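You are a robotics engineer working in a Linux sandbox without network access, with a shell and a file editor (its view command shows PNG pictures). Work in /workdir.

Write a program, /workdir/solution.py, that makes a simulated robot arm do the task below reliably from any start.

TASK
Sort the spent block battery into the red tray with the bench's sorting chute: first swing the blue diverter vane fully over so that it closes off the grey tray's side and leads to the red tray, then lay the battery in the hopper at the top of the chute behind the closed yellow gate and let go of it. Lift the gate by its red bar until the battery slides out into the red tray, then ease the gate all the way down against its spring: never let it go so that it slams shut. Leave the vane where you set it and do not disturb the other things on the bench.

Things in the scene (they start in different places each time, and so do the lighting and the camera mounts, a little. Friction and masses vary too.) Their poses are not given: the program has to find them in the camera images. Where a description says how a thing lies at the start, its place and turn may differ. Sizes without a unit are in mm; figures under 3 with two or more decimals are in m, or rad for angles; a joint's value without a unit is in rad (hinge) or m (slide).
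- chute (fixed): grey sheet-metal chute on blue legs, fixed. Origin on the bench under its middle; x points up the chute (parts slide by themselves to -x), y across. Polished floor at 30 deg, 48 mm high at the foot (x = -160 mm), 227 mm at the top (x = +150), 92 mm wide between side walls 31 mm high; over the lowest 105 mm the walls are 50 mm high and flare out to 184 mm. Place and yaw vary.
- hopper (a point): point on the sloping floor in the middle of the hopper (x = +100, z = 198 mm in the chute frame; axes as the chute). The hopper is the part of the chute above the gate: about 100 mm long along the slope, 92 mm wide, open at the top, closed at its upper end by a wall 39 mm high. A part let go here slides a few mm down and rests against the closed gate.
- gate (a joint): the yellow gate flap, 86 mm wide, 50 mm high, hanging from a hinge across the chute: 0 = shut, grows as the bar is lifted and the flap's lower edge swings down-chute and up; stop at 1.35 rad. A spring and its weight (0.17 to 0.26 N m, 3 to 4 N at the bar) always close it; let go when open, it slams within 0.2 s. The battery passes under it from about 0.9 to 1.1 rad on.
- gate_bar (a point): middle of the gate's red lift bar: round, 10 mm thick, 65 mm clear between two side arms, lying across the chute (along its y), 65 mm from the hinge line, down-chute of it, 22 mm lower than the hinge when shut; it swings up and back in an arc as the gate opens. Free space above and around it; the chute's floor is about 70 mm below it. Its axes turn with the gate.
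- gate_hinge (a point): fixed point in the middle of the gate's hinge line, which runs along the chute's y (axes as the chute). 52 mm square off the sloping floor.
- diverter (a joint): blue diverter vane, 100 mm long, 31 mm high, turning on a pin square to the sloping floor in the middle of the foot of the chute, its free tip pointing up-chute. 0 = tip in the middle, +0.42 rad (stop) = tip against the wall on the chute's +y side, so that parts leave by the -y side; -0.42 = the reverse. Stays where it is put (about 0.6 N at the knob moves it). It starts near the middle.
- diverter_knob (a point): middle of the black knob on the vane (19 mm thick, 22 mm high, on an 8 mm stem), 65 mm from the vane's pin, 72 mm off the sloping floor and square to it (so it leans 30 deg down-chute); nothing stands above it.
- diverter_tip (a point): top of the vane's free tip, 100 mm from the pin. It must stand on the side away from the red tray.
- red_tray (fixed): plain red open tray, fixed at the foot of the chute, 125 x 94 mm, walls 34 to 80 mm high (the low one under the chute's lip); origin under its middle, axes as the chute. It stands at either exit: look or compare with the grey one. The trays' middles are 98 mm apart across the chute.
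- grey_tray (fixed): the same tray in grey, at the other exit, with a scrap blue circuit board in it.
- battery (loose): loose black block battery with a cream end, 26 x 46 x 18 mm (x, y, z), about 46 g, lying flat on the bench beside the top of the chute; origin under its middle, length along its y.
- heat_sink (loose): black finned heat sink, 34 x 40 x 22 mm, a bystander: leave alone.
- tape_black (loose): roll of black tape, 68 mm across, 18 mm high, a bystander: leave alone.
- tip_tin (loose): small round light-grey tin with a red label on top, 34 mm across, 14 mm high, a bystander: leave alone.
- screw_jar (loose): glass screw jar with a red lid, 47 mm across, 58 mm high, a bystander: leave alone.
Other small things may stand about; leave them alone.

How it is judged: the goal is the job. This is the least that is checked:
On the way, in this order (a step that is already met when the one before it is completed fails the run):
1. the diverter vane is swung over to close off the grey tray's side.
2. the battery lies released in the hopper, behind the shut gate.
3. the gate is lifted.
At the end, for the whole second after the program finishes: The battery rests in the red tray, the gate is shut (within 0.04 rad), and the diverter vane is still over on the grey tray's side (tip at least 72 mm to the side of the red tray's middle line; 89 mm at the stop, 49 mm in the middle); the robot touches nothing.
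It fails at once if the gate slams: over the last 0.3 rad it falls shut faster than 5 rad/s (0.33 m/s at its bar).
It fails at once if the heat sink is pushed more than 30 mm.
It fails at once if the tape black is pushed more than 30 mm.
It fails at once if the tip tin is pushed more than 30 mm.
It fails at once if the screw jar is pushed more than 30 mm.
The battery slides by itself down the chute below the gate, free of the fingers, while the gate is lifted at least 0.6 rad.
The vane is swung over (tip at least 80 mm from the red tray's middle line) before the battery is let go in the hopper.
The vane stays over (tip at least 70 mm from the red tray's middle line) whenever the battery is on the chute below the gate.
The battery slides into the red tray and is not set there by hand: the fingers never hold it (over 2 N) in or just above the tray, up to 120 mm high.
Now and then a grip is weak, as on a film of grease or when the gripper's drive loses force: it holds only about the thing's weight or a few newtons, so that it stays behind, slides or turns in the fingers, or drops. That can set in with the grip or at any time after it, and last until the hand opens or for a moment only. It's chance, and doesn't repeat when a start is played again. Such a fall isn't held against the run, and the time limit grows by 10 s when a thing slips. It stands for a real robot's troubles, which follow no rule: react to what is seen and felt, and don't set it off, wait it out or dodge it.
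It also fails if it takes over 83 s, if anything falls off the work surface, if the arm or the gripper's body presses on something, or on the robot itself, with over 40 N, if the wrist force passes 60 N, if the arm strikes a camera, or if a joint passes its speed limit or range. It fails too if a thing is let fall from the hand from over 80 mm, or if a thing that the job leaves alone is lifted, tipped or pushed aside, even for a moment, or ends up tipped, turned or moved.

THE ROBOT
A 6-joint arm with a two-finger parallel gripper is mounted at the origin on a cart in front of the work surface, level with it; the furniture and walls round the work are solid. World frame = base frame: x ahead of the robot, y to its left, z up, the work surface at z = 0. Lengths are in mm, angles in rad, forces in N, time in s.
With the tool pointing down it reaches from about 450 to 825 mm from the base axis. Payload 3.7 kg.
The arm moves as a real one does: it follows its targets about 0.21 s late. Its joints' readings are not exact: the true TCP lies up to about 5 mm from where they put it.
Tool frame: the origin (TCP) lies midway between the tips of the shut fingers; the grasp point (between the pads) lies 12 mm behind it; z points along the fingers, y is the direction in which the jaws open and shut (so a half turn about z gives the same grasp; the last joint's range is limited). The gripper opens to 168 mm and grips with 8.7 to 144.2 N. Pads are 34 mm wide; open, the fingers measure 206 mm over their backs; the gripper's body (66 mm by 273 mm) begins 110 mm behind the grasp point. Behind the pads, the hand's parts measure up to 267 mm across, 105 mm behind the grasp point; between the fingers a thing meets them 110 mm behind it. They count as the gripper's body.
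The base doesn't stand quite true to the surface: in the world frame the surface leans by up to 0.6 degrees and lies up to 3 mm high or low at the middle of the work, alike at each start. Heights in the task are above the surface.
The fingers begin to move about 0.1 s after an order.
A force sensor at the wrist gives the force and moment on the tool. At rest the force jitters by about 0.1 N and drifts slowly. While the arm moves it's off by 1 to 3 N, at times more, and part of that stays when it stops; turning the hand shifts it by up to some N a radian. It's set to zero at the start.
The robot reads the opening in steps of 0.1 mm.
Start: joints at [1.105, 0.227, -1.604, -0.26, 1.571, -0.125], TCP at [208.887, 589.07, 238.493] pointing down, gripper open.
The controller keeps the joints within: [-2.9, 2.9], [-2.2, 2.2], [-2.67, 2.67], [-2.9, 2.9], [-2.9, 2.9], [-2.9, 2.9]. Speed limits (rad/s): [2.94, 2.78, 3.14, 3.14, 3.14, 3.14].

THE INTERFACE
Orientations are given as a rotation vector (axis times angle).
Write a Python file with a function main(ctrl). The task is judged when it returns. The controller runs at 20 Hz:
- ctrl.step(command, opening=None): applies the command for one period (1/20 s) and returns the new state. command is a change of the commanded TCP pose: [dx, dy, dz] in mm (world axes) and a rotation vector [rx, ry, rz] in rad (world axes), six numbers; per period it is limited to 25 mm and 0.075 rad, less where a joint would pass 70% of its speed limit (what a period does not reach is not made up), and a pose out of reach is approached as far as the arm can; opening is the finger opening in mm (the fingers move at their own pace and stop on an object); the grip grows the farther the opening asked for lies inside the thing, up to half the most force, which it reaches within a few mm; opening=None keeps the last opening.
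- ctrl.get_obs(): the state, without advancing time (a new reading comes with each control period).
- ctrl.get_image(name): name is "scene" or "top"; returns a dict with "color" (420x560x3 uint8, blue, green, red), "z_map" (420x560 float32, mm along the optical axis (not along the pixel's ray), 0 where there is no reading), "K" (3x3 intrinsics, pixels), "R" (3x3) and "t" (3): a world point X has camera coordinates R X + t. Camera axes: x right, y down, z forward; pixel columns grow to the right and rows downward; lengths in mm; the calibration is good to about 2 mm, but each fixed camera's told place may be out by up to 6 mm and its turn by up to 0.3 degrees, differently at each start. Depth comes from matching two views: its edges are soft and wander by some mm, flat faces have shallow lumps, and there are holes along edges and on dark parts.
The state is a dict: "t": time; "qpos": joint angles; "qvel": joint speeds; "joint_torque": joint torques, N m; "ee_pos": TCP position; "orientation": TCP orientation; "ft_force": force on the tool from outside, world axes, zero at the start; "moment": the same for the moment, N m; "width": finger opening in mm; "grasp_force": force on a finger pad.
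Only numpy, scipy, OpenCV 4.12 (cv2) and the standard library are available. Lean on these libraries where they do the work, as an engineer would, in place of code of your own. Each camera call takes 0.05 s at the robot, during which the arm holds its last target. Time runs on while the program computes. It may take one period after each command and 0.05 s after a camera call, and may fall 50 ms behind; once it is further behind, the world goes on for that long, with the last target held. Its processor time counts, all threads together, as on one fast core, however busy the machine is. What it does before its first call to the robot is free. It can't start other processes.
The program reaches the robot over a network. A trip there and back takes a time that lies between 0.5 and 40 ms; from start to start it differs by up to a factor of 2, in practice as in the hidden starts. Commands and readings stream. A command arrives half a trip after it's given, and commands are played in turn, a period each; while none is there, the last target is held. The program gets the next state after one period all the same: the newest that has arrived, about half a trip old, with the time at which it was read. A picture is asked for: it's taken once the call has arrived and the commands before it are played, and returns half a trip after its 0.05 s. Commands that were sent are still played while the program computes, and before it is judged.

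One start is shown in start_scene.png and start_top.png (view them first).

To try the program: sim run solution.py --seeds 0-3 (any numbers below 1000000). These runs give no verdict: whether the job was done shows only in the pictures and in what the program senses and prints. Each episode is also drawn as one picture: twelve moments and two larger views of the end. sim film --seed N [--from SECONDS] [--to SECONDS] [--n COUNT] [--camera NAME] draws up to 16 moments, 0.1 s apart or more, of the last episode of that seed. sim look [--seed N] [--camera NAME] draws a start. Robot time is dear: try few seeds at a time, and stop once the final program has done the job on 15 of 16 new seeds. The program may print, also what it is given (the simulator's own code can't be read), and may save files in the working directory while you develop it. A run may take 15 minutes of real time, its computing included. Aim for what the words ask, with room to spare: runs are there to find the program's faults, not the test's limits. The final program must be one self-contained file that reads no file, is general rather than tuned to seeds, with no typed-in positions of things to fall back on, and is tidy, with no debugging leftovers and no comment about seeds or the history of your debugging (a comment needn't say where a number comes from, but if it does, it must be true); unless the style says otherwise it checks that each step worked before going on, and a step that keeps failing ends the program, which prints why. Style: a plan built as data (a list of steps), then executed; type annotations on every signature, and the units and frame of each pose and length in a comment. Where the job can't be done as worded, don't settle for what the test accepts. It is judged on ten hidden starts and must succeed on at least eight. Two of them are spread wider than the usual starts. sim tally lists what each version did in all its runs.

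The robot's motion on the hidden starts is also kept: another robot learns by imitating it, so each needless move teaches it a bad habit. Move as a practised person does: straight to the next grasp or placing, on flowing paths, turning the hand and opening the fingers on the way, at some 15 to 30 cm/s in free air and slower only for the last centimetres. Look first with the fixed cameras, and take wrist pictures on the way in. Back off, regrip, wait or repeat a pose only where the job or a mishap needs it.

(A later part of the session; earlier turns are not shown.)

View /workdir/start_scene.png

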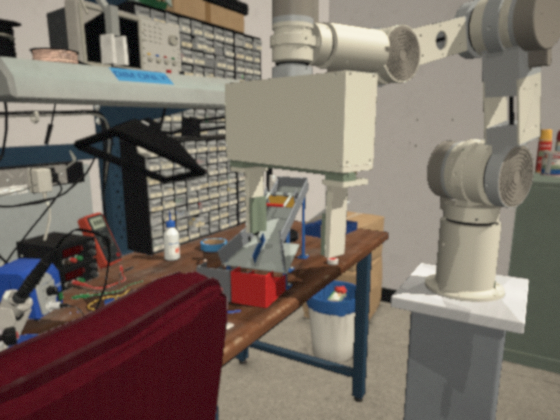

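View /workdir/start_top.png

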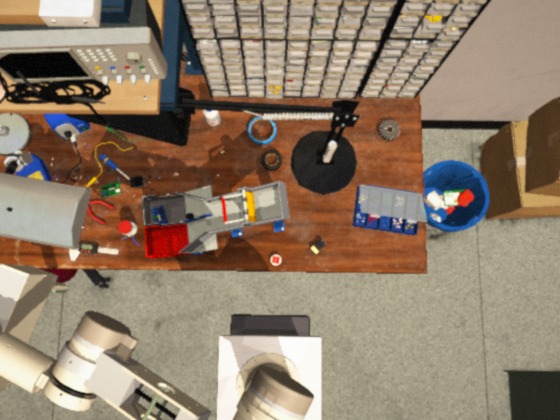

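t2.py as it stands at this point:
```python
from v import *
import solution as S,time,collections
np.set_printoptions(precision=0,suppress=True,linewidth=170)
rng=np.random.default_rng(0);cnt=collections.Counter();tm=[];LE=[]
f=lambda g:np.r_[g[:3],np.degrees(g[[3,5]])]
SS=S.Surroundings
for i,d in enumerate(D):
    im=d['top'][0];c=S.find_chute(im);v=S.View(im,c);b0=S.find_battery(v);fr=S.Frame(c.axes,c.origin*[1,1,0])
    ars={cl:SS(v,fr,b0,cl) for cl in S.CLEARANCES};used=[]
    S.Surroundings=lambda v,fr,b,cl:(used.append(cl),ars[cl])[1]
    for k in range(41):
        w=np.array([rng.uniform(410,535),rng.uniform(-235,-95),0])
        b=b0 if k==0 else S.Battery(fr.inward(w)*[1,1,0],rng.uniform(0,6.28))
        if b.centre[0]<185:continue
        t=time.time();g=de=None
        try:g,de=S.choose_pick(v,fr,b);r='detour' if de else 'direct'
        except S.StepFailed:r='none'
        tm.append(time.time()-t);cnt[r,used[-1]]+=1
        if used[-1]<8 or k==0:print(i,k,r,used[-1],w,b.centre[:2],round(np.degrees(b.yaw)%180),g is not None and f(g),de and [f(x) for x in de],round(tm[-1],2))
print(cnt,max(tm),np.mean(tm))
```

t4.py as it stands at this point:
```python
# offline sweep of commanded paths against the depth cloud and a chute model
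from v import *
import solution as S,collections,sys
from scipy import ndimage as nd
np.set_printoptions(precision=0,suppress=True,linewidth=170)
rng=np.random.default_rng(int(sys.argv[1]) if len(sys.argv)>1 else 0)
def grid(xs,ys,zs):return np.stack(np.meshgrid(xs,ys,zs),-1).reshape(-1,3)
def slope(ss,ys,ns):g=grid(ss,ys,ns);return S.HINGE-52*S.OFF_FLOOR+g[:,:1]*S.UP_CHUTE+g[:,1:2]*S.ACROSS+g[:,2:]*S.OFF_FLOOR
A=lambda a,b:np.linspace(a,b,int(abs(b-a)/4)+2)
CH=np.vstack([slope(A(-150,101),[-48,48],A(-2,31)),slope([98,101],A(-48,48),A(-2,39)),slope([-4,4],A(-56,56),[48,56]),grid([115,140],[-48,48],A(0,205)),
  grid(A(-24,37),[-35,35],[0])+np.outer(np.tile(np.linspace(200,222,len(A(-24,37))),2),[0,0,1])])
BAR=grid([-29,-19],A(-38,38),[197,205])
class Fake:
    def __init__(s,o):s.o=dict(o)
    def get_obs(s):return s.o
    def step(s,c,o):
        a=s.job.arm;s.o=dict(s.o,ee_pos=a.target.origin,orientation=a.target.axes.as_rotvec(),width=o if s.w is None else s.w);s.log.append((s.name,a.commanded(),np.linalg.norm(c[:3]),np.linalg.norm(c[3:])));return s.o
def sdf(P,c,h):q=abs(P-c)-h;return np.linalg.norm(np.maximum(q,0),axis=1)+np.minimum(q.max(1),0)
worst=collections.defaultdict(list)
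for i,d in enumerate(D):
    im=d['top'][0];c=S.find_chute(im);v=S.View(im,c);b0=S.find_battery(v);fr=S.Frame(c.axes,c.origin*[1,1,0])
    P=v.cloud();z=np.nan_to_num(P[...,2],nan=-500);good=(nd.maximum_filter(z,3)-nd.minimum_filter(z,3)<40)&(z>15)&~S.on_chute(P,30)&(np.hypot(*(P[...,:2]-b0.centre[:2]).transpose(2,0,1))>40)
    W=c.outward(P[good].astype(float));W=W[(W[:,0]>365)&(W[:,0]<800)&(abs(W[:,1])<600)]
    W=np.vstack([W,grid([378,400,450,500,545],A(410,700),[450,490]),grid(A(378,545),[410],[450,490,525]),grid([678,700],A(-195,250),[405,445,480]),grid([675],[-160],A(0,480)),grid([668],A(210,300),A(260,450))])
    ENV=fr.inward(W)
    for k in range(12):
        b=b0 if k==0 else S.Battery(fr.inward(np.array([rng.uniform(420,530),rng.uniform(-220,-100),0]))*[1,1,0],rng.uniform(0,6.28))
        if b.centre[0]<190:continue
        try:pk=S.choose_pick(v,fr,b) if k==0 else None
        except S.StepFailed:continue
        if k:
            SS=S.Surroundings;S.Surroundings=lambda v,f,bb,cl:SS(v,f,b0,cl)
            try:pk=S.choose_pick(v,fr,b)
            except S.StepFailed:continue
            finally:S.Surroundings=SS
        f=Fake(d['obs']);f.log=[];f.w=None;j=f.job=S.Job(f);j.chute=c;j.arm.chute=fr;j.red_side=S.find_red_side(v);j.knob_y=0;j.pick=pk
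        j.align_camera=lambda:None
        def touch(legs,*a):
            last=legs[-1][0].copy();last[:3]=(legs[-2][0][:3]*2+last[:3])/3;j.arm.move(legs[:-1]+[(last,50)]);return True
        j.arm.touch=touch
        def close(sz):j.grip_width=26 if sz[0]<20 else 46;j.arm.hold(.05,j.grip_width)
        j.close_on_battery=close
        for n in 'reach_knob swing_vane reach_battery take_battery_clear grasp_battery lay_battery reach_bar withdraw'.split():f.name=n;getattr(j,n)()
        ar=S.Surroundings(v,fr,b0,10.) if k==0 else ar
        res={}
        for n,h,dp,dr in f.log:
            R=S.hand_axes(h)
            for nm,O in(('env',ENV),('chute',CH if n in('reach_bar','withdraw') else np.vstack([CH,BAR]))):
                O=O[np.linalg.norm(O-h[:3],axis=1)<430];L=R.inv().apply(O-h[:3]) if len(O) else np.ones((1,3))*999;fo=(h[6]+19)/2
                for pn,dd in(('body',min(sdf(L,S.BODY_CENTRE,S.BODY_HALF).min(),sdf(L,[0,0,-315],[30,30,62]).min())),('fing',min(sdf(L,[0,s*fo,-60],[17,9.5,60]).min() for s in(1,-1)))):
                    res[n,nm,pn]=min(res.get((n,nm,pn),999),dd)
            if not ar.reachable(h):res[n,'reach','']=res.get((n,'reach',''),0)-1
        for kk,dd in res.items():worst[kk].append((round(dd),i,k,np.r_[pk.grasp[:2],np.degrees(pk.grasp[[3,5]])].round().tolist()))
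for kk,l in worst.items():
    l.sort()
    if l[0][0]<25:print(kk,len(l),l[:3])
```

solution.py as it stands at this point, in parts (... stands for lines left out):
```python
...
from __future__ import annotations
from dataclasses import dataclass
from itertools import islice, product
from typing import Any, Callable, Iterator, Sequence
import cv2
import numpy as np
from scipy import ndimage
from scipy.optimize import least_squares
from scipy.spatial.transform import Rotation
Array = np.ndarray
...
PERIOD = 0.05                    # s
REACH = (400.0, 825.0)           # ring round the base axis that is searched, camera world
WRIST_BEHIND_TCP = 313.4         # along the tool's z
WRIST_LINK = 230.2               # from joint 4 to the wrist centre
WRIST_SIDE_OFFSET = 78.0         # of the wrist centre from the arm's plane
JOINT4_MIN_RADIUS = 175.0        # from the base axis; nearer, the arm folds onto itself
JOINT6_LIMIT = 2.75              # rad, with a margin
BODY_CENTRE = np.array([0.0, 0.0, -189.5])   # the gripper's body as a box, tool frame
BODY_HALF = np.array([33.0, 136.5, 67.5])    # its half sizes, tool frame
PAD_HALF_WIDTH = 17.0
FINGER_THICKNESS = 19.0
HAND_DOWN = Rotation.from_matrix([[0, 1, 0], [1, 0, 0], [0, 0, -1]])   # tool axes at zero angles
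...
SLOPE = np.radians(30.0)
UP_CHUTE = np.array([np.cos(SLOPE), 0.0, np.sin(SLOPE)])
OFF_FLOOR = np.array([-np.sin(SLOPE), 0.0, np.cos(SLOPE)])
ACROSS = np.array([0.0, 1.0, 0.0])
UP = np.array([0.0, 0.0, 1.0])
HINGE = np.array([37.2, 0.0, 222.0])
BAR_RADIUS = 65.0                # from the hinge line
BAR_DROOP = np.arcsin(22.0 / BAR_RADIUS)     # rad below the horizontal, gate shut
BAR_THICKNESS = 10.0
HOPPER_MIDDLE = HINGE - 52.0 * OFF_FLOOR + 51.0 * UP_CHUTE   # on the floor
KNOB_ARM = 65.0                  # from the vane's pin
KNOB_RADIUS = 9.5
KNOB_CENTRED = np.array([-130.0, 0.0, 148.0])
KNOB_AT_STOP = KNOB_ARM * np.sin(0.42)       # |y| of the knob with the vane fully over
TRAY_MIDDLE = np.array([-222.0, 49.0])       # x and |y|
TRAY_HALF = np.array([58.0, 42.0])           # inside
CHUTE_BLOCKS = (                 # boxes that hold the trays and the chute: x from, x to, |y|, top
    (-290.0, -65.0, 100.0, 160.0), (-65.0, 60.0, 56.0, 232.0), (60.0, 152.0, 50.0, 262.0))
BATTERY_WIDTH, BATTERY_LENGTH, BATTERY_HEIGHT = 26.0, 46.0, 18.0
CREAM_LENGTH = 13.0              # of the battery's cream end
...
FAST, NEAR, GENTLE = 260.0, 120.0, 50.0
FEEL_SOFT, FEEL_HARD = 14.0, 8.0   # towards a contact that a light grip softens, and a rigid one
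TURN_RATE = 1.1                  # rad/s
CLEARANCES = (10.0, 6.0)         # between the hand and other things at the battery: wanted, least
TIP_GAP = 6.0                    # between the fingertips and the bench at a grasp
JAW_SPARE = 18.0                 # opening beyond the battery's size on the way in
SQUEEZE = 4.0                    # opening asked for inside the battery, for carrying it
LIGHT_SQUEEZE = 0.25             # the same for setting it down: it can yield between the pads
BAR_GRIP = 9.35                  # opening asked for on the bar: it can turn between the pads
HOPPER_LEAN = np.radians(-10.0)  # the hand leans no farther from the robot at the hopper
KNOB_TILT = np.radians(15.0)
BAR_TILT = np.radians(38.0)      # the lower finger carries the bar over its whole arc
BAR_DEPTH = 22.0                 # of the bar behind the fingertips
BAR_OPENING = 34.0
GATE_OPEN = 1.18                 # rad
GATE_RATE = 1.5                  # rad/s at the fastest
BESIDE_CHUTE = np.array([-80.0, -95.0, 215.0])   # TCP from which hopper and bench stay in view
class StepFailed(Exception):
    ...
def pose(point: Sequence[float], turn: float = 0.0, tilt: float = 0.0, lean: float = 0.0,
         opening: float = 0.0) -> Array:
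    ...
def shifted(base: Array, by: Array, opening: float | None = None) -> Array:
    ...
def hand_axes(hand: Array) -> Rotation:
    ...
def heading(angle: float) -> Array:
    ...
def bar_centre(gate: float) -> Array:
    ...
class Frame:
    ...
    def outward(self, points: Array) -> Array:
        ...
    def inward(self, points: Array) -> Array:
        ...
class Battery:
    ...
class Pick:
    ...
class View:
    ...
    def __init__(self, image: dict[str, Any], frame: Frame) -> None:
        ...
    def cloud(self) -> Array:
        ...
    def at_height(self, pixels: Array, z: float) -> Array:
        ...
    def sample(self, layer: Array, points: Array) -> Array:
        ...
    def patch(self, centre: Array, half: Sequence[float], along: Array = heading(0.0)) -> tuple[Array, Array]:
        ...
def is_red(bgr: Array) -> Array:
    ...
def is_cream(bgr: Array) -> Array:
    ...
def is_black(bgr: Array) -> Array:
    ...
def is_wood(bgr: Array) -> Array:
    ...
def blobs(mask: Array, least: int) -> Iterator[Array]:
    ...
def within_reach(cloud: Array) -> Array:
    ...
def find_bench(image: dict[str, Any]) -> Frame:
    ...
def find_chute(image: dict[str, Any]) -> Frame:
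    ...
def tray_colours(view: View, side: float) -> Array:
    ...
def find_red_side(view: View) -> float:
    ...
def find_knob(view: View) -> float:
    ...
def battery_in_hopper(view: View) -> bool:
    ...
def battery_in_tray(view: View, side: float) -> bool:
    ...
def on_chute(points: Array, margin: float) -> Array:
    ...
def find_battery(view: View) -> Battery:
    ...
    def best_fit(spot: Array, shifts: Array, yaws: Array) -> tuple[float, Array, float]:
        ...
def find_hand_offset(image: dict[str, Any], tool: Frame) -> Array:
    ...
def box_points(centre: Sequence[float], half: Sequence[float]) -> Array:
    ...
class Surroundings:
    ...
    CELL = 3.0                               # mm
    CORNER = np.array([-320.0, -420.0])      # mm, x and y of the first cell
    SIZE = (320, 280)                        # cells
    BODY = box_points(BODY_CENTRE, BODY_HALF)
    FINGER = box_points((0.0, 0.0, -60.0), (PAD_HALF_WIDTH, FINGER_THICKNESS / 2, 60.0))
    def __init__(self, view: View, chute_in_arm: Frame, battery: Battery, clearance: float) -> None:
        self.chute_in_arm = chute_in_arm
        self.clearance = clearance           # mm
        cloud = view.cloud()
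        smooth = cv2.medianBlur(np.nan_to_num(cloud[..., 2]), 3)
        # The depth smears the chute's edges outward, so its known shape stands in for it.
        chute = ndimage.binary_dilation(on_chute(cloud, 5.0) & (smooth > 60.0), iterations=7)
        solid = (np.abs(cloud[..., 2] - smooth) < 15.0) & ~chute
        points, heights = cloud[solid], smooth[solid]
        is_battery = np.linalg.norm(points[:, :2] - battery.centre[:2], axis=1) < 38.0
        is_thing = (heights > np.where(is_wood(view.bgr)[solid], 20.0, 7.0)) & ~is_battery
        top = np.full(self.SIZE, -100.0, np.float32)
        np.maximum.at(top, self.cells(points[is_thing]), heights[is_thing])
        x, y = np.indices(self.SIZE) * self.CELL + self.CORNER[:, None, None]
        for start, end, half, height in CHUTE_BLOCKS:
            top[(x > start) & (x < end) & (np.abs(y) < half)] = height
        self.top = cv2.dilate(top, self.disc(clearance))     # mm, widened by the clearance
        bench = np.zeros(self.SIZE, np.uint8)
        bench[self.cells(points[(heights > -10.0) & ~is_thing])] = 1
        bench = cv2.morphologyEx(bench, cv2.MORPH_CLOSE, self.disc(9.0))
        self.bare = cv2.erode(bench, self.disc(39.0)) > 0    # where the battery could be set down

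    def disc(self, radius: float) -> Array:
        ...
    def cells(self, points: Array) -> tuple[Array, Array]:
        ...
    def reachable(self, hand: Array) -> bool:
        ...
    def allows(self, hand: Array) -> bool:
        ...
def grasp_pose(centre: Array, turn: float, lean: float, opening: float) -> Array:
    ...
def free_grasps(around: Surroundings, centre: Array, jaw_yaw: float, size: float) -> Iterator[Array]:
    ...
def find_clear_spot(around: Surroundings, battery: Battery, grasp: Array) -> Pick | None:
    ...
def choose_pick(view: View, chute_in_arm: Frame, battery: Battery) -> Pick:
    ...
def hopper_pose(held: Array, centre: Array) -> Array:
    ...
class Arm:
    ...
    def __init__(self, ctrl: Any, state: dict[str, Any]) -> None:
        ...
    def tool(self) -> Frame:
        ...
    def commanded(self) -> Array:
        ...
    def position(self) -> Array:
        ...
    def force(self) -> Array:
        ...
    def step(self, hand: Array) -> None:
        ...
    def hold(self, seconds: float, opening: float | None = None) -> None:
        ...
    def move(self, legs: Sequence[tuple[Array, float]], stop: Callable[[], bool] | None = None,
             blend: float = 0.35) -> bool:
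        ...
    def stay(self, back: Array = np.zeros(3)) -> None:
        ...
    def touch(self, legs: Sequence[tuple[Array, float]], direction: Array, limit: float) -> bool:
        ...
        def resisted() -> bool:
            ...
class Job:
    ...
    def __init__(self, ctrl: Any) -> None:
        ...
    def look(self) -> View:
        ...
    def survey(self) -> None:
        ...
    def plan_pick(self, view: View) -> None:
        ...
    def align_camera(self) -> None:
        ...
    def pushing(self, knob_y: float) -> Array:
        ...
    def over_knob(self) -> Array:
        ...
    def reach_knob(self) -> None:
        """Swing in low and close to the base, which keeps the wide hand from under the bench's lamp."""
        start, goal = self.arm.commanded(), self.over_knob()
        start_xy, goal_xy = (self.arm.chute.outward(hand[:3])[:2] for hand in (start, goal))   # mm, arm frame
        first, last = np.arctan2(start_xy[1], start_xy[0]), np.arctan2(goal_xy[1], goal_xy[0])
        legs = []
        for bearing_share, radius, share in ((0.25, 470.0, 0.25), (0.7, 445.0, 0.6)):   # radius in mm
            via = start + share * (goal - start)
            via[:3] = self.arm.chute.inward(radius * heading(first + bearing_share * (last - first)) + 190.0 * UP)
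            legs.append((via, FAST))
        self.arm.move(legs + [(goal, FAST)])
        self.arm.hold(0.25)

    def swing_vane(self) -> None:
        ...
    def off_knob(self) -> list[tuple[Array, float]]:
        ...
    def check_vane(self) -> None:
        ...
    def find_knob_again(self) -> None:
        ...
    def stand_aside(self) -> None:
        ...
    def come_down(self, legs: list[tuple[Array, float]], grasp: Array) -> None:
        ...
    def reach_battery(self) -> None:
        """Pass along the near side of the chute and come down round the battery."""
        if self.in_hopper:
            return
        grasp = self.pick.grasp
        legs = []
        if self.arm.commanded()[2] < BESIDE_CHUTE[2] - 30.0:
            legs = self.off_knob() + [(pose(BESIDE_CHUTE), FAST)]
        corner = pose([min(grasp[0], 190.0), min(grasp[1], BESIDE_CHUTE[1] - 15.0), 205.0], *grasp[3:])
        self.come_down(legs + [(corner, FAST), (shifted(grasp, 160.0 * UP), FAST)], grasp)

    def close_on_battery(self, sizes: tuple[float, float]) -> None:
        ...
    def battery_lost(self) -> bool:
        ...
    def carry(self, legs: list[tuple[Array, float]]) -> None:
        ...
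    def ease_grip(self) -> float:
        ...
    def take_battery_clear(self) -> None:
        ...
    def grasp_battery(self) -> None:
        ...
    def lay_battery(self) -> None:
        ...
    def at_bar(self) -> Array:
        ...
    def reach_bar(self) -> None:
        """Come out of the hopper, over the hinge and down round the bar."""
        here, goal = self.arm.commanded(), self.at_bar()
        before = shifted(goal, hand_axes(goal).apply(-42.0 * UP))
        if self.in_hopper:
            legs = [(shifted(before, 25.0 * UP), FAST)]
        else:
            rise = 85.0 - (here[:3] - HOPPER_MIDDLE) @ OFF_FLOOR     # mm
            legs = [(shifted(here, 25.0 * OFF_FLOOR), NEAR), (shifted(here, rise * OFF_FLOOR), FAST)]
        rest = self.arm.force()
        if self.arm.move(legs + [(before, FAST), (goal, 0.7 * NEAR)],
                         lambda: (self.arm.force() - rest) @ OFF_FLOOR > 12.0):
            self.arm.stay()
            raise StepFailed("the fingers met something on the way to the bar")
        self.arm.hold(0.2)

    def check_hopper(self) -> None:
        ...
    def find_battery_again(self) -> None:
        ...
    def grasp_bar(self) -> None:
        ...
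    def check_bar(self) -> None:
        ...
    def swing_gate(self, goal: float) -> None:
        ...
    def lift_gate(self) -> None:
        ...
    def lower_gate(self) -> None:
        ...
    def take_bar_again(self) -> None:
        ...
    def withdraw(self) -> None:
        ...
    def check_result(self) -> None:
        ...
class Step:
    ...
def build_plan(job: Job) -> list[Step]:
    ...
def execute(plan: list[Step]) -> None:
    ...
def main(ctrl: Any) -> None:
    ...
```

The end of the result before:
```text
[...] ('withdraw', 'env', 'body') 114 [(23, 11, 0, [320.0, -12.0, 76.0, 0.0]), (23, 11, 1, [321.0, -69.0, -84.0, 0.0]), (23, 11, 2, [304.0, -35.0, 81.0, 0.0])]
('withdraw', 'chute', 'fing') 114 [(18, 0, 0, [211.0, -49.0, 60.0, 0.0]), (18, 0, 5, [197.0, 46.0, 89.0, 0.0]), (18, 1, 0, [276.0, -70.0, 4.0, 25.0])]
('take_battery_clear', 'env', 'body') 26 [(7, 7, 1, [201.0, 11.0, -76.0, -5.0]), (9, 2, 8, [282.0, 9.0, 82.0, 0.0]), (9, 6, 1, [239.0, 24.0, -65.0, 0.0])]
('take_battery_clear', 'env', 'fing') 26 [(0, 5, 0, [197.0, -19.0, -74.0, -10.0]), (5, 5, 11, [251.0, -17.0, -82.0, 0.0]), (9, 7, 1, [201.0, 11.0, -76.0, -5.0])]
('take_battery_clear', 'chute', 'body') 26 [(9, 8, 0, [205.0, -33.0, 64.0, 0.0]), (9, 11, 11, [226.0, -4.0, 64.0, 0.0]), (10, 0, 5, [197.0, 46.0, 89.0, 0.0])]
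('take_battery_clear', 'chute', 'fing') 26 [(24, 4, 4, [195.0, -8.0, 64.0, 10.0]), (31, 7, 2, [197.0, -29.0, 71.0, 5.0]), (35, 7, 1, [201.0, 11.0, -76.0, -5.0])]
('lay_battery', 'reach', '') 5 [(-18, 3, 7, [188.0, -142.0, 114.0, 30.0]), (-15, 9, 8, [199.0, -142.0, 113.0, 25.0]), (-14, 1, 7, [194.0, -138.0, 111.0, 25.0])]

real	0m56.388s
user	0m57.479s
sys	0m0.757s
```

```bash
cd /workdir; python3 - <<'E'
s=open('solution.py').read()
def rep(a,b):
    global s
    assert s.count(a)==1,(s.count(a),a);s=s.replace(a,b)
rep("        corner = pose([min(grasp[0], 190.0), min(grasp[1], BESIDE_CHUTE[1] - 15.0), 205.0], *grasp[3:])",
"        beside = min(grasp[1], BESIDE_CHUTE[1] - 15.0)\n        corner = pose([min(grasp[0], 190.0) + min(0.5 * (grasp[1] - beside), 40.0), beside, 200.0], *grasp[3:])")
rep("((0.25, 470.0, 0.25), (0.7, 445.0, 0.6))","((0.25, 460.0, 0.2), (0.7, 435.0, 0.6))");rep("+ 190.0 * UP)\n            legs","+ 175.0 * UP)\n            legs")
open('solution.py','w').write(s)
t=open('t4.py').read()
a=t.index("                for pn,dd in");b=t.index("for kk,l in worst")
t=t[:a]+'''                for pn,dv in(('body',np.minimum(sdf(L,S.BODY_CENTRE,S.BODY_HALF),sdf(L,[0,0,-315],[30,30,62]))),('fing',np.minimum(*[sdf(L,[0,s*fo,-60],[17,9.5,60]) for s in(1,-1)]))):
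                    if len(O) and dv.min()<res.get((n,nm,pn),(999,))[0]:res[n,nm,pn]=(dv.min(),fr.outward(O[dv.argmin()]).round().tolist(),h[:3].round().tolist())
            tx,_,tz=(fr.axes*R).as_matrix().T;w=fr.outward(h[:3])-313.4*tz;sw=np.arctan2(w[1],w[0])-np.arcsin(78/np.hypot(*w[:2]));l=np.cross(tz,S.heading(sw+np.pi/2));l/=np.linalg.norm(l)
            q6=np.arctan2(np.cross(l,tx)@tz,l@tx);q4=w-230.2*l;r4=q4@S.heading(sw)
            for nm,dd in(('q6deg',np.degrees(2.9-abs(q6))),('fold',np.hypot(r4,q4[2]-310)-154),('r4',r4-120),('step',(25-dp)*5),('rot',(.075-dr)*2000)):
                if dd<res.get((n,nm),(999,))[0]:res[n,nm]=(dd,h[:3].round().tolist())
        for kk,dd in res.items():worst[kk].append((round(dd[0]),i,k,np.r_[pk.grasp[:2],np.degrees(pk.grasp[[3,5]])].round().tolist(),*dd[1:]))
for kk,l in worst.items():
    l.sort()
    if l[0][0]<16:
        print(kk,len(l))
        for x in l[:3]:print('    ',x)
'''
open('t4.py','w').write(t)
E
python3 t4.py
```

```text
('reach_knob', 'env', 'body') 114
     (12, 0, 0, [211.0, -49.0, 60.0, 0.0], [378.0, 410.0, 450.0], [-414.0, -320.0, 197.0])
     (12, 0, 5, [197.0, 46.0, 89.0, 0.0], [378.0, 410.0, 450.0], [-414.0, -320.0, 197.0])
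     (13, 5, 0, [197.0, -19.0, -74.0, -10.0], [378.0, 410.0, 450.0], [-391.0, -306.0, 196.0])
('reach_battery', 'env', 'body') 114
     (3, 0, 0, [211.0, -49.0, 60.0, 0.0], [526.0, -303.0, 129.0], [211.0, -49.0, 6.0])
     (3, 5, 3, [212.0, 33.0, -36.0, -10.0], [678.0, -127.0, 405.0], [213.0, 27.0, 158.0])
     (4, 5, 6, [217.0, 10.0, -39.0, -15.0], [675.0, -160.0, 254.0], [217.0, 10.0, 13.0])
('reach_battery', 'env', 'fing') 114
     (-1, 5, 3, [212.0, 33.0, -36.0, -10.0], [576.0, -162.0, 18.0], [212.0, 33.0, 9.0])
     (14, 8, 9, [303.0, 8.0, 51.0, -5.0], [497.0, -266.0, 16.0], [303.0, 8.0, 14.0])
     (18, 1, 5, [287.0, -74.0, -46.0, 0.0], [502.0, -253.0, 13.0], [287.0, -74.0, 7.0])
('reach_battery', 'chute', 'body') 114
     (9, 8, 0, [205.0, -33.0, 64.0, 0.0], [446.0, -52.0, 226.0], [205.0, -33.0, 70.0])
     (9, 8, 11, [243.0, -17.0, -46.0, -10.0], [541.0, -64.0, 227.0], [243.0, -17.0, 100.0])
     (10, 0, 5, [197.0, 46.0, 89.0, 0.0], [427.0, -156.0, 227.0], [197.0, 46.0, 94.0])
('reach_battery', 'chute', 'fing') 114
     (5, 4, 0, [227.0, -37.0, -38.0, -30.0], [451.0, -51.0, 259.0], [148.0, -106.0, 204.0])
     (5, 11, 4, [235.0, -82.0, -50.0, -25.0], [483.0, -24.0, 259.0], [141.0, -107.0, 203.0])
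     (8, 4, 2, [201.0, -23.0, -51.0, -25.0], [451.0, -46.0, 260.0], [135.0, -105.0, 205.0])
('reach_battery', 'q6deg') 114
     (12, 3, 7, [188.0, -142.0, 114.0, 30.0], [188.0, -142.0, 14.0])
     (13, 1, 7, [194.0, -138.0, 111.0, 25.0], [194.0, -138.0, 13.0])
     (13, 9, 8, [199.0, -142.0, 113.0, 25.0], [199.0, -142.0, 13.0])
('reach_battery', 'fold') 114
     (-18, 3, 1, [242.0, -49.0, -6.0, 30.0], [207.0, -103.0, 198.0])
     (22, 10, 9, [253.0, -87.0, -6.0, 10.0], [253.0, -87.0, 44.0])
     (26, 1, 0, [276.0, -70.0, 4.0, 25.0], [186.0, -107.0, 201.0])
('reach_battery', 'r4') 114
     (-6, 3, 1, [242.0, -49.0, -6.0, 30.0], [186.0, -108.0, 201.0])
     (-6, 7, 2, [197.0, -29.0, 71.0, 5.0], [103.0, -104.0, 206.0])
     (-4, 7, 3, [200.0, 50.0, 86.0, 5.0], [103.0, -104.0, 206.0])
('grasp_battery', 'env', 'body') 114
     (3, 0, 0, [211.0, -49.0, 60.0, 0.0], [526.0, -303.0, 129.0], [211.0, -49.0, 6.0])
     (4, 5, 6, [217.0, 10.0, -39.0, -15.0], [675.0, -160.0, 250.0], [217.0, 10.0, 10.0])
     (4, 9, 11, [270.0, -91.0, 29.0, 0.0], [540.0, -306.0, 127.0], [270.0, -91.0, 6.0])
('grasp_battery', 'env', 'fing') 114
     (11, 5, 3, [212.0, 33.0, -36.0, -10.0], [576.0, -162.0, 18.0], [212.0, 33.0, 9.0])
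     (20, 8, 8, [276.0, 20.0, -84.0, 0.0], [497.0, -266.0, 16.0], [306.0, 5.0, 6.0])
     (22, 8, 9, [303.0, 8.0, 51.0, -5.0], [497.0, -266.0, 16.0], [303.0, 8.0, 7.0])
('grasp_battery', 'chute', 'body') 114
     (10, 7, 2, [197.0, -29.0, 71.0, 5.0], [415.0, -101.0, 226.0], [243.0, -44.0, 6.0])
     (11, 3, 11, [227.0, -115.0, -77.0, 0.0], [575.0, -69.0, 227.0], [227.0, -115.0, 6.0])
     (11, 6, 4, [252.0, -75.0, 10.0, 0.0], [457.0, -58.0, 227.0], [252.0, -75.0, 6.0])
('grasp_battery', 'q6deg') 114
     (12, 3, 7, [188.0, -142.0, 114.0, 30.0], [188.0, -142.0, 14.0])
     (13, 1, 7, [194.0, -138.0, 111.0, 25.0], [194.0, -138.0, 13.0])
     (13, 9, 8, [199.0, -142.0, 113.0, 25.0], [199.0, -142.0, 13.0])
('lay_battery', 'env', 'body') 114
     (-2, 6, 8, [203.0, 2.0, -44.0, -20.0], [678.0, -88.0, 405.0], [203.0, 2.0, 177.0])
     (-1, 5, 3, [212.0, 33.0, -36.0, -10.0], [678.0, -123.0, 405.0], [212.0, 33.0, 161.0])
     (3, 0, 0, [211.0, -49.0, 60.0, 0.0], [519.0, -311.0, 130.0], [211.0, -49.0, 7.0])
('lay_battery', 'env', 'fing') 114
     (11, 5, 3, [212.0, 33.0, -36.0, -10.0], [576.0, -162.0, 18.0], [212.0, 33.0, 10.0])
     (20, 8, 8, [276.0, 20.0, -84.0, 0.0], [497.0, -266.0, 16.0], [306.0, 5.0, 11.0])
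     (22, 8, 9, [303.0, 8.0, 51.0, -5.0], [497.0, -266.0, 16.0], [303.0, 8.0, 13.0])
('lay_battery', 'chute', 'body') 114
     (9, 8, 11, [243.0, -17.0, -46.0, -10.0], [541.0, -64.0, 227.0], [243.0, -17.0, 96.0])
     (10, 3, 7, [188.0, -142.0, 114.0, 30.0], [560.0, -69.0, 227.0], [188.0, -142.0, 102.0])
     (10, 7, 2, [197.0, -29.0, 71.0, 5.0], [415.0, -101.0, 226.0], [243.0, -44.0, 7.0])
('lay_battery', 'chute', 'fing') 114
     (11, 0, 0, [211.0, -49.0, 60.0, 0.0], [464.0, -142.0, 254.0], [104.0, 0.0, 208.0])
     (11, 0, 5, [197.0, 46.0, 89.0, 0.0], [464.0, -142.0, 254.0], [104.0, 0.0, 208.0])
     (11, 1, 0, [276.0, -70.0, 4.0, 25.0], [538.0, 57.0, 221.0], [101.0, 10.0, 214.0])
('lay_battery', 'q6deg') 114
     (12, 3, 7, [188.0, -142.0, 114.0, 30.0], [188.0, -142.0, 15.0])
     (13, 1, 7, [194.0, -138.0, 111.0, 25.0], [194.0, -138.0, 14.0])
     (13, 9, 8, [199.0, -142.0, 113.0, 25.0], [199.0, -142.0, 14.0])
('lay_battery', 'r4') 114
     (-6, 3, 7, [188.0, -142.0, 114.0, 30.0], [172.0, -91.0, 303.0])
     (12, 9, 8, [199.0, -142.0, 113.0, 25.0], [171.0, -90.0, 303.0])
     (18, 1, 7, [194.0, -138.0, 111.0, 25.0], [169.0, -85.0, 304.0])
('reach_bar', 'chute', 'fing') 114
     (7, 1, 0, [276.0, -70.0, 4.0, 25.0], [553.0, 63.0, 228.0], [68.0, 10.0, 258.0])
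     (7, 1, 7, [194.0, -138.0, 111.0, 25.0], [553.0, 63.0, 228.0], [68.0, 10.0, 258.0])
     (7, 3, 1, [242.0, -49.0, -6.0, 30.0], [560.0, 44.0, 228.0], [67.0, 12.0, 259.0])
('take_battery_clear', 'env', 'body') 26
     (7, 7, 1, [201.0, 11.0, -76.0, -5.0], [541.0, -285.0, 123.0], [306.0, -19.0, 8.0])
     (9, 2, 8, [282.0, 9.0, 82.0, 0.0], [540.0, -282.0, 120.0], [267.0, -6.0, 6.0])
     (9, 6, 1, [239.0, 24.0, -65.0, 0.0], [675.0, -160.0, 143.0], [249.0, 24.0, 18.0])
('take_battery_clear', 'env', 'fing') 26
     (0, 5, 0, [197.0, -19.0, -74.0, -10.0], [470.0, -260.0, 17.0], [302.0, -79.0, 10.0])
     (5, 5, 11, [251.0, -17.0, -82.0, 0.0], [470.0, -260.0, 17.0], [283.0, -71.0, 19.0])
     (9, 7, 1, [201.0, 11.0, -76.0, -5.0], [492.0, -265.0, 26.0], [306.0, -19.0, 25.0])
('take_battery_clear', 'chute', 'body') 26
     (9, 8, 0, [205.0, -33.0, 64.0, 0.0], [446.0, -52.0, 226.0], [205.0, -33.0, 6.0])
     (9, 11, 11, [226.0, -4.0, 64.0, 0.0], [577.0, -50.0, 227.0], [256.0, -49.0, 19.0])
     (10, 0, 5, [197.0, 46.0, 89.0, 0.0], [427.0, -156.0, 227.0], [197.0, 46.0, 6.0])
('take_battery_clear', 'q6deg') 26
     (9, 2, 8, [282.0, 9.0, 82.0, 0.0], [267.0, -6.0, 7.0])
     (13, 0, 5, [197.0, 46.0, 89.0, 0.0], [257.0, -44.0, 7.0])
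     (15, 7, 2, [197.0, -29.0, 71.0, 5.0], [242.0, -45.0, 20.0])
```

```bash
cd /workdir; python3 - <<'E'
s=open('solution.py').read()
def rep(a,b):
    global s
    assert s.count(a)==1,(s.count(a),a);s=s.replace(a,b)
rep("beside, 200.0], *grasp[3:])","beside, 205.0],\n                      grasp[3], 0.0, 0.2 * grasp[5], grasp[6])")
rep("(shifted(grasp, 160.0 * UP), FAST)","(shifted(grasp, 170.0 * UP), FAST)")
rep("((0.25, 460.0, 0.2), (0.7, 435.0, 0.6))","((0.15, 460.0, 0.3), (0.7, 435.0, 0.6))")
rep("rise = 85.0 -","rise = 92.0 -")
rep("heights[is_thing])\n","heights[is_thing] + 5.0)   # peaks are blurred down\n        top = np.maximum(top, cv2.dilate(np.where(top > 200.0, top, -100.0), self.disc(9.0)))   # as are thin poles\n")
open('solution.py','w').write(s)
E
python3 t4.py 1 > o.txt & python3 t2.py | tail -12; wait; grep -A2 -E "env|chute|fold|rot|step" o.txt | grep -v '^--'
```

```text
('reach_battery', 'env', 'body') 126
     (6, 0, 0, [207.0, -47.0, 60.0, 15.0], [519.0, -311.0, 130.0], [207.0, -47.0, 10.0])
     (7, 0, 10, [200.0, -21.0, 79.0, 0.0], [544.0, -279.0, 123.0], [200.0, -21.0, 6.0])
('reach_battery', 'env', 'fing') 126
     (2, 5, 8, [217.0, 28.0, -54.0, 0.0], [576.0, -162.0, 18.0], [217.0, 28.0, 10.0])
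     (10, 11, 11, [278.0, 9.0, -66.0, 10.0], [593.0, -165.0, 17.0], [278.0, 9.0, 10.0])
('reach_battery', 'chute', 'body') 126
     (8, 0, 11, [197.0, 13.0, -58.0, -10.0], [522.0, -170.0, 227.0], [197.0, 13.0, 100.0])
     (8, 5, 8, [217.0, 28.0, -54.0, 0.0], [554.0, -123.0, 227.0], [217.0, 28.0, 20.0])
('reach_battery', 'chute', 'fing') 126
     (11, 7, 6, [254.0, -2.0, -93.0, 0.0], [418.0, 8.0, 220.0], [57.0, -102.0, 211.0])
     (11, 8, 11, [200.0, 5.0, -66.0, -10.0], [446.0, -52.0, 226.0], [168.0, -107.0, 207.0])
('grasp_battery', 'env', 'body') 126
     (6, 0, 0, [207.0, -47.0, 60.0, 15.0], [519.0, -311.0, 130.0], [207.0, -47.0, 10.0])
     (7, 0, 10, [200.0, -21.0, 79.0, 0.0], [544.0, -279.0, 123.0], [200.0, -21.0, 6.0])
('grasp_battery', 'chute', 'body') 126
     (9, 0, 10, [200.0, -21.0, 79.0, 0.0], [427.0, -156.0, 227.0], [200.0, -21.0, 6.0])
     (10, 2, 5, [193.0, -16.0, 70.0, 10.0], [481.0, -70.0, 226.0], [221.0, -74.0, 6.0])
('lay_battery', 'env', 'body') 126
     (6, 0, 0, [207.0, -47.0, 60.0, 15.0], [519.0, -311.0, 130.0], [207.0, -47.0, 11.0])
     (8, 0, 10, [200.0, -21.0, 79.0, 0.0], [544.0, -279.0, 123.0], [200.0, -21.0, 7.0])
('lay_battery', 'chute', 'body') 126
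     (8, 0, 11, [197.0, 13.0, -58.0, -10.0], [522.0, -170.0, 227.0], [197.0, 13.0, 96.0])
     (9, 0, 10, [200.0, -21.0, 79.0, 0.0], [427.0, -156.0, 227.0], [200.0, -21.0, 27.0])
('lay_battery', 'chute', 'fing') 126
     (11, 0, 0, [207.0, -47.0, 60.0, 15.0], [464.0, -142.0, 254.0], [102.0, 6.0, 211.0])
     (11, 0, 11, [197.0, 13.0, -58.0, -10.0], [490.0, -146.0, 254.0], [103.0, 0.0, 210.0])
('reach_bar', 'chute', 'fing') 126
     (10, 1, 0, [276.0, -79.0, 4.0, 25.0], [549.0, 63.0, 228.0], [69.0, 6.0, 261.0])
     (10, 2, 7, [282.0, 13.0, 21.0, 25.0], [540.0, 37.0, 228.0], [69.0, 14.0, 261.0])
('take_battery_clear', 'env', 'body') 22
     (9, 7, 6, [254.0, -2.0, -93.0, 0.0], [547.0, -279.0, 123.0], [314.0, -17.0, 7.0])
     (13, 7, 5, [231.0, 30.0, -85.0, 0.0], [547.0, -279.0, 123.0], [306.0, -30.0, 7.0])
('take_battery_clear', 'env', 'fing') 22
     (4, 5, 8, [217.0, 28.0, -54.0, 0.0], [470.0, -260.0, 17.0], [288.0, -66.0, 19.0])
     (8, 7, 6, [254.0, -2.0, -93.0, 0.0], [492.0, -274.0, 24.0], [314.0, -17.0, 21.0])
('take_battery_clear', 'chute', 'body') 22
     (8, 5, 8, [217.0, 28.0, -54.0, 0.0], [554.0, -123.0, 227.0], [217.0, 28.0, 6.0])
     (9, 8, 0, [205.0, -33.0, 64.0, 0.0], [446.0, -52.0, 226.0], [205.0, -33.0, 6.0])
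Traceback (most recent call last):
  File "/workdir/t2.py", line 16, in <module>
    try:g,de=S.choose_pick(v,fr,b);r='detour' if de else 'direct'
        ^^^^
TypeError: cannot unpack non-iterable Pick object
```

```bash
cd /workdir; sed -i 's/try:g,de=S.choose_pick(v,fr,b);/try:p=S.choose_pick(v,fr,b);g=p.grasp;de=p.then and (p.set_down,p.then.grasp);/' t2.py; python3 t2.py | grep -E "none|Counter"; cat solution.py tail.py > dev.py; sim run dev.py --seeds 2-5
```

```text
0 16 none 6.0 [ 488. -223.    0.] [208.  21.] 120 False None 0.85
1 8 none 6.0 [ 524. -229.    0.] [324. -73.] 116 False None 0.22
9 14 none 6.0 [ 530. -230.    0.] [326. -60.] 48 False None 0.18
9 29 none 6.0 [ 516. -235.    0.] [330. -75.] 140 False None 0.18
Counter({('direct', 10.0): 351, ('detour', 10.0): 48, ('detour', 6.0): 7, ('none', 6.0): 4, ('direct', 6.0): 2}) 0.8488693237304688 0.023884391900405144
seed 2: ran (27.34 s, 0.11 s of it while the program computed)
  peaks (forces smoothed over 0.04 s; joint_speed as a share of its limit): {'wrist_N': 24.79, 'joint_speed': 0.52}
  printed:
     0.00 survey the bench [-469.8 -396.   241.9] w 168.0 g 0.0 [0. 0. 0.]  (array([199., -56.,   6.,  66.,   0.]), True, array([547.,  74.,   9.]), -1.0)
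     2.98 reach the knob [-140.2  -39.3  181.4] w 0.4 g 0.0 [ 0.5  0.5 -0.2]  
     5.09 swing the vane [-132.    -0.   137.3] w 0.4 g 7.8 [  1.8 -16.1  12.5] [[1.0, 2.4, 5.4], [3.9, 5.5, 5.5]] 
     8.69 reach the battery [199.3 -54.8  12.7] w 63.9 g 0.0 [ 0.4  0.3 -0.6]  
     8.69 check the vane [199.3 -54.8  12.7] w 63.9 g 0.0 [ 0.4  0.3 -0.6]  
    13.12 take the battery clear [ 198.9 -100.5   11.1] w 44.1 g 0.0 [ 0.1 -0.2 -0. ]  
    13.68 grasp the battery [ 199.  -100.3    7.2] w 25.8 g 72.1 [-0.1 -2.4  7.6]  
    17.57 lay the battery in the hopper [104.9   0.5 207.4] w 30.4 g 0.1 [-0.2 -0.4 -0.8]  
    19.48 reach the bar [-11.2   0.2 185.2] w 34.0 g 0.0 [ 0.3 -0.4 -0.1]  
    20.71 grasp the bar [-12.1   0.1 181.4] w 9.8 g 16.5 [-0.5 -8.9 10.6]  
    22.36 lift the gate [  0.8  -0.1 252.2] w 9.8 g 18.1 [-10.3  -2.7   4.3]  
    24.49 ease the gate down [-13.9   0.2 183.6] w 22.8 g 0.0 [ 0.3 -0.1  0.5]  
    25.94 withdraw [ 20.3   1.2 310.7] w 34.0 g 0.0 [ 2.1 -0.5  0.9]  
    DONE
    /workdir/exp/r_547_74.pkl
seed 3: ran (23.74 s, 0.06 s of it while the program computed)
  peaks (forces smoothed over 0.04 s; joint_speed as a share of its limit): {'wrist_N': 21.32, 'joint_speed': 0.52}
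  printed:
     0.00 survey the bench [-516.  -337.9  242.6] w 168.0 g 0.0 [0. 0. 0.]  (array([273., -62.,   6.,  70.,   0.]), False, array([561.,  80.,   4.]), -1.0)
     2.88 reach the knob [-140.7  -41.1  181.3] w 0.4 g 0.0 [ 1.   0.8 -0.8]  
     5.39 swing the vane [-130.2    2.3  137.2] w 0.4 g 8.7 [  1.9 -17.7  13.1] [[-1.2, -1.0, 0.9], [-0.1, -1.1, 0.9]] 
     9.04 reach the battery [273.3 -60.9  13.2] w 43.9 g 0.0 [-0.6  0.1 -0.8]  
     9.04 check the vane [273.3 -60.9  13.2] w 43.9 g 0.0 [-0.6  0.1 -0.8]  
     9.04 take the battery clear [273.3 -60.9  13.2] w 43.9 g 0.0 [-0.6  0.1 -0.8]  
     9.68 grasp the battery [273.3 -61.4   7.2] w 25.7 g 72.0 [-0.9 -1.9  6.4]  
    13.78 lay the battery in the hopper [104.2   0.5 208.5] w 30.2 g 0.0 [ 0.8 -0.3 -0.5]  
    15.68 reach the bar [-11.    0.1 184.7] w 34.0 g 0.0 [ 0.3  0.4 -0.4]  
    16.96 grasp the bar [-12.7   0.1 181.1] w 9.6 g 8.9 [-2.1 -6.9  8.5]  
    18.61 lift the gate [  1.2  -0.3 251. ] w 9.8 g 18.8 [-8.1 -6.2  2.1]  
    20.89 ease the gate down [-13.9   1.2 182.7] w 22.8 g 0.0 [0.3 0.1 0.1]  
    22.34 withdraw [ 20.4   0.7 309.9] w 34.0 g 0.0 [ 0.9 -0.8  1.2]  
    DONE
    /workdir/exp/r_561_80.pkl
seed 4: ran (23.59 s, 0.06 s of it while the program computed)
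  peaks (forces smoothed over 0.04 s; joint_speed as a share of its limit): {'wrist_N': 23.79, 'joint_speed': 0.52}
  printed:
     0.00 survey the bench [-471.7 -368.1  242.1] w 168.0 g 0.0 [0. 0. 0.]  (array([227., -37.,  14., -38., -30.]), False, array([515.,  73., -10.]), -1.0)
     2.83 reach the knob [-140.3  -36.6  181.6] w 0.4 g 0.0 [-0.9  0.8 -0.1]  
     5.49 swing the vane [-130.7    3.3  137.4] w 0.4 g 9.3 [  1.5 -18.8  14.6] [[-2.6, 4.5, -11.7], [-2.0, 5.4, -11.3]] 
     9.24 reach the battery [227.2 -36.2  22.2] w 47.6 g 0.0 [-0.5  1.1 -0.4]  
     9.24 check the vane [227.2 -36.2  22.2] w 47.6 g 0.0 [-0.5  1.1 -0.4]  
     9.24 take the battery clear [227.2 -36.2  22.2] w 47.6 g 0.0 [-0.5  1.1 -0.4]  
     9.93 grasp the battery [227.2 -36.5  15.4] w 25.6 g 72.1 [-1.  -0.5  6.4]  
    13.68 lay the battery in the hopper [ 95.9  -4.7 223. ] w 30.1 g 0.1 [-1.1 -0.3 -0.7]  
    15.53 reach the bar [-11.3   0.1 184.4] w 34.0 g 0.0 [-0.5  0.  -0.4]  
    16.91 grasp the bar [-12.2   0.2 181.5] w 9.3 g 2.3 [ 1.5 -4.   4.3]  
    18.56 lift the gate [  0.7  -0.2 252. ] w 9.8 g 16.3 [-12.3  -5.9   5.1]  
    20.74 ease the gate down [-14.1   1.  183.9] w 22.8 g 0.0 [-1.  -0.1 -0.2]  
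    22.19 withdraw [ 20.3   1.1 310.4] w 34.0 g 0.0 [0.1 0.4 0.7]  
    DONE
    /workdir/exp/r_515_73.pkl
seed 5: ran (34.97 s, 0.42 s of it while the program computed)
  peaks (forces smoothed over 0.04 s; joint_speed as a share of its limit): {'wrist_N': 42.86, 'joint_speed': 0.5}
  printed:
     0.00 survey the bench [-534.4 -346.2  242.9] w 168.0 g 0.0 [0. 0. 0.]  (array([197., -19.,   9., 106.,  10.]), True, array([517.,  30.,  -1.]), 1.0)
     3.36 reach the knob [-140.6   35.4  181.5] w 0.4 g 0.0 [-0.2  1.3 -0.3]  
     5.58 swing the vane [-130.6   -0.2  138.4] w 0.4 g 9.3 [ -2.2  18.7 -17. ] [[1.2, 2.6, -5.4], [-0.7, 3.6, -4.1]] 
    reach the battery: the fingers met something above the bench
    12.78 reach the battery recover [-78.6 -95.6 209.2] w 0.4 g 0.0 [-0.5  0.7  0.4]  (array([197., -20.,   9., 106.,  10.]), True, array([517.,  30.,  -1.]), 1.0)
    16.54 reach the battery [196.8 -20.3   7. ] w 67.6 g 0.0 [ 0.4  0.1 -0.6]  
    16.54 check the vane [196.8 -20.3   7. ] w 67.6 g 0.0 [ 0.4  0.1 -0.6]  
    21.02 take the battery clear [224.5 -81.8   3.9] w 44.1 g 0.0 [0.3 0.5 0.3]  
    21.52 grasp the battery [224.7 -81.    0.2] w 25.8 g 72.2 [-0.2 -0.8  5.6]  
    25.42 lay the battery in the hopper [105.6   3.1 201.4] w 30.7 g 18.6 [-9.3 -8.8 37.3]  
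    27.37 reach the bar [-11.   -0.2 177.3] w 34.0 g 0.0 [-0.2  0.5 -0.7]  
    28.30 grasp the bar [ -9.7   0.  176.7] w 9.5 g 3.5 [ 3.8 -5.8  5.5]  
    29.95 lift the gate [  5.7  -0.1 247. ] w 9.5 g 2.0 [-3.7  0.5 -1.5]  
    32.13 ease the gate down [-10.3   0.1 172.2] w 23.5 g 0.0 [ 0.   0.6 -0.6]  
    33.58 withdraw [ 20.4   0.3 303. ] w 34.0 g 0.0 [1.9 0.5 1.2]  
    DONE
    /workdir/exp/r_517_30.pkl
seed 2 drawn, picture: /workdir/pics/film_20_2.png
seed 3 drawn, picture: /workdir/pics/film_20_3.png
seed 4 drawn, picture: /workdir/pics/film_20_4.png
seed 5 drawn, picture: /workdir/pics/film_20_5.png
4 run
```

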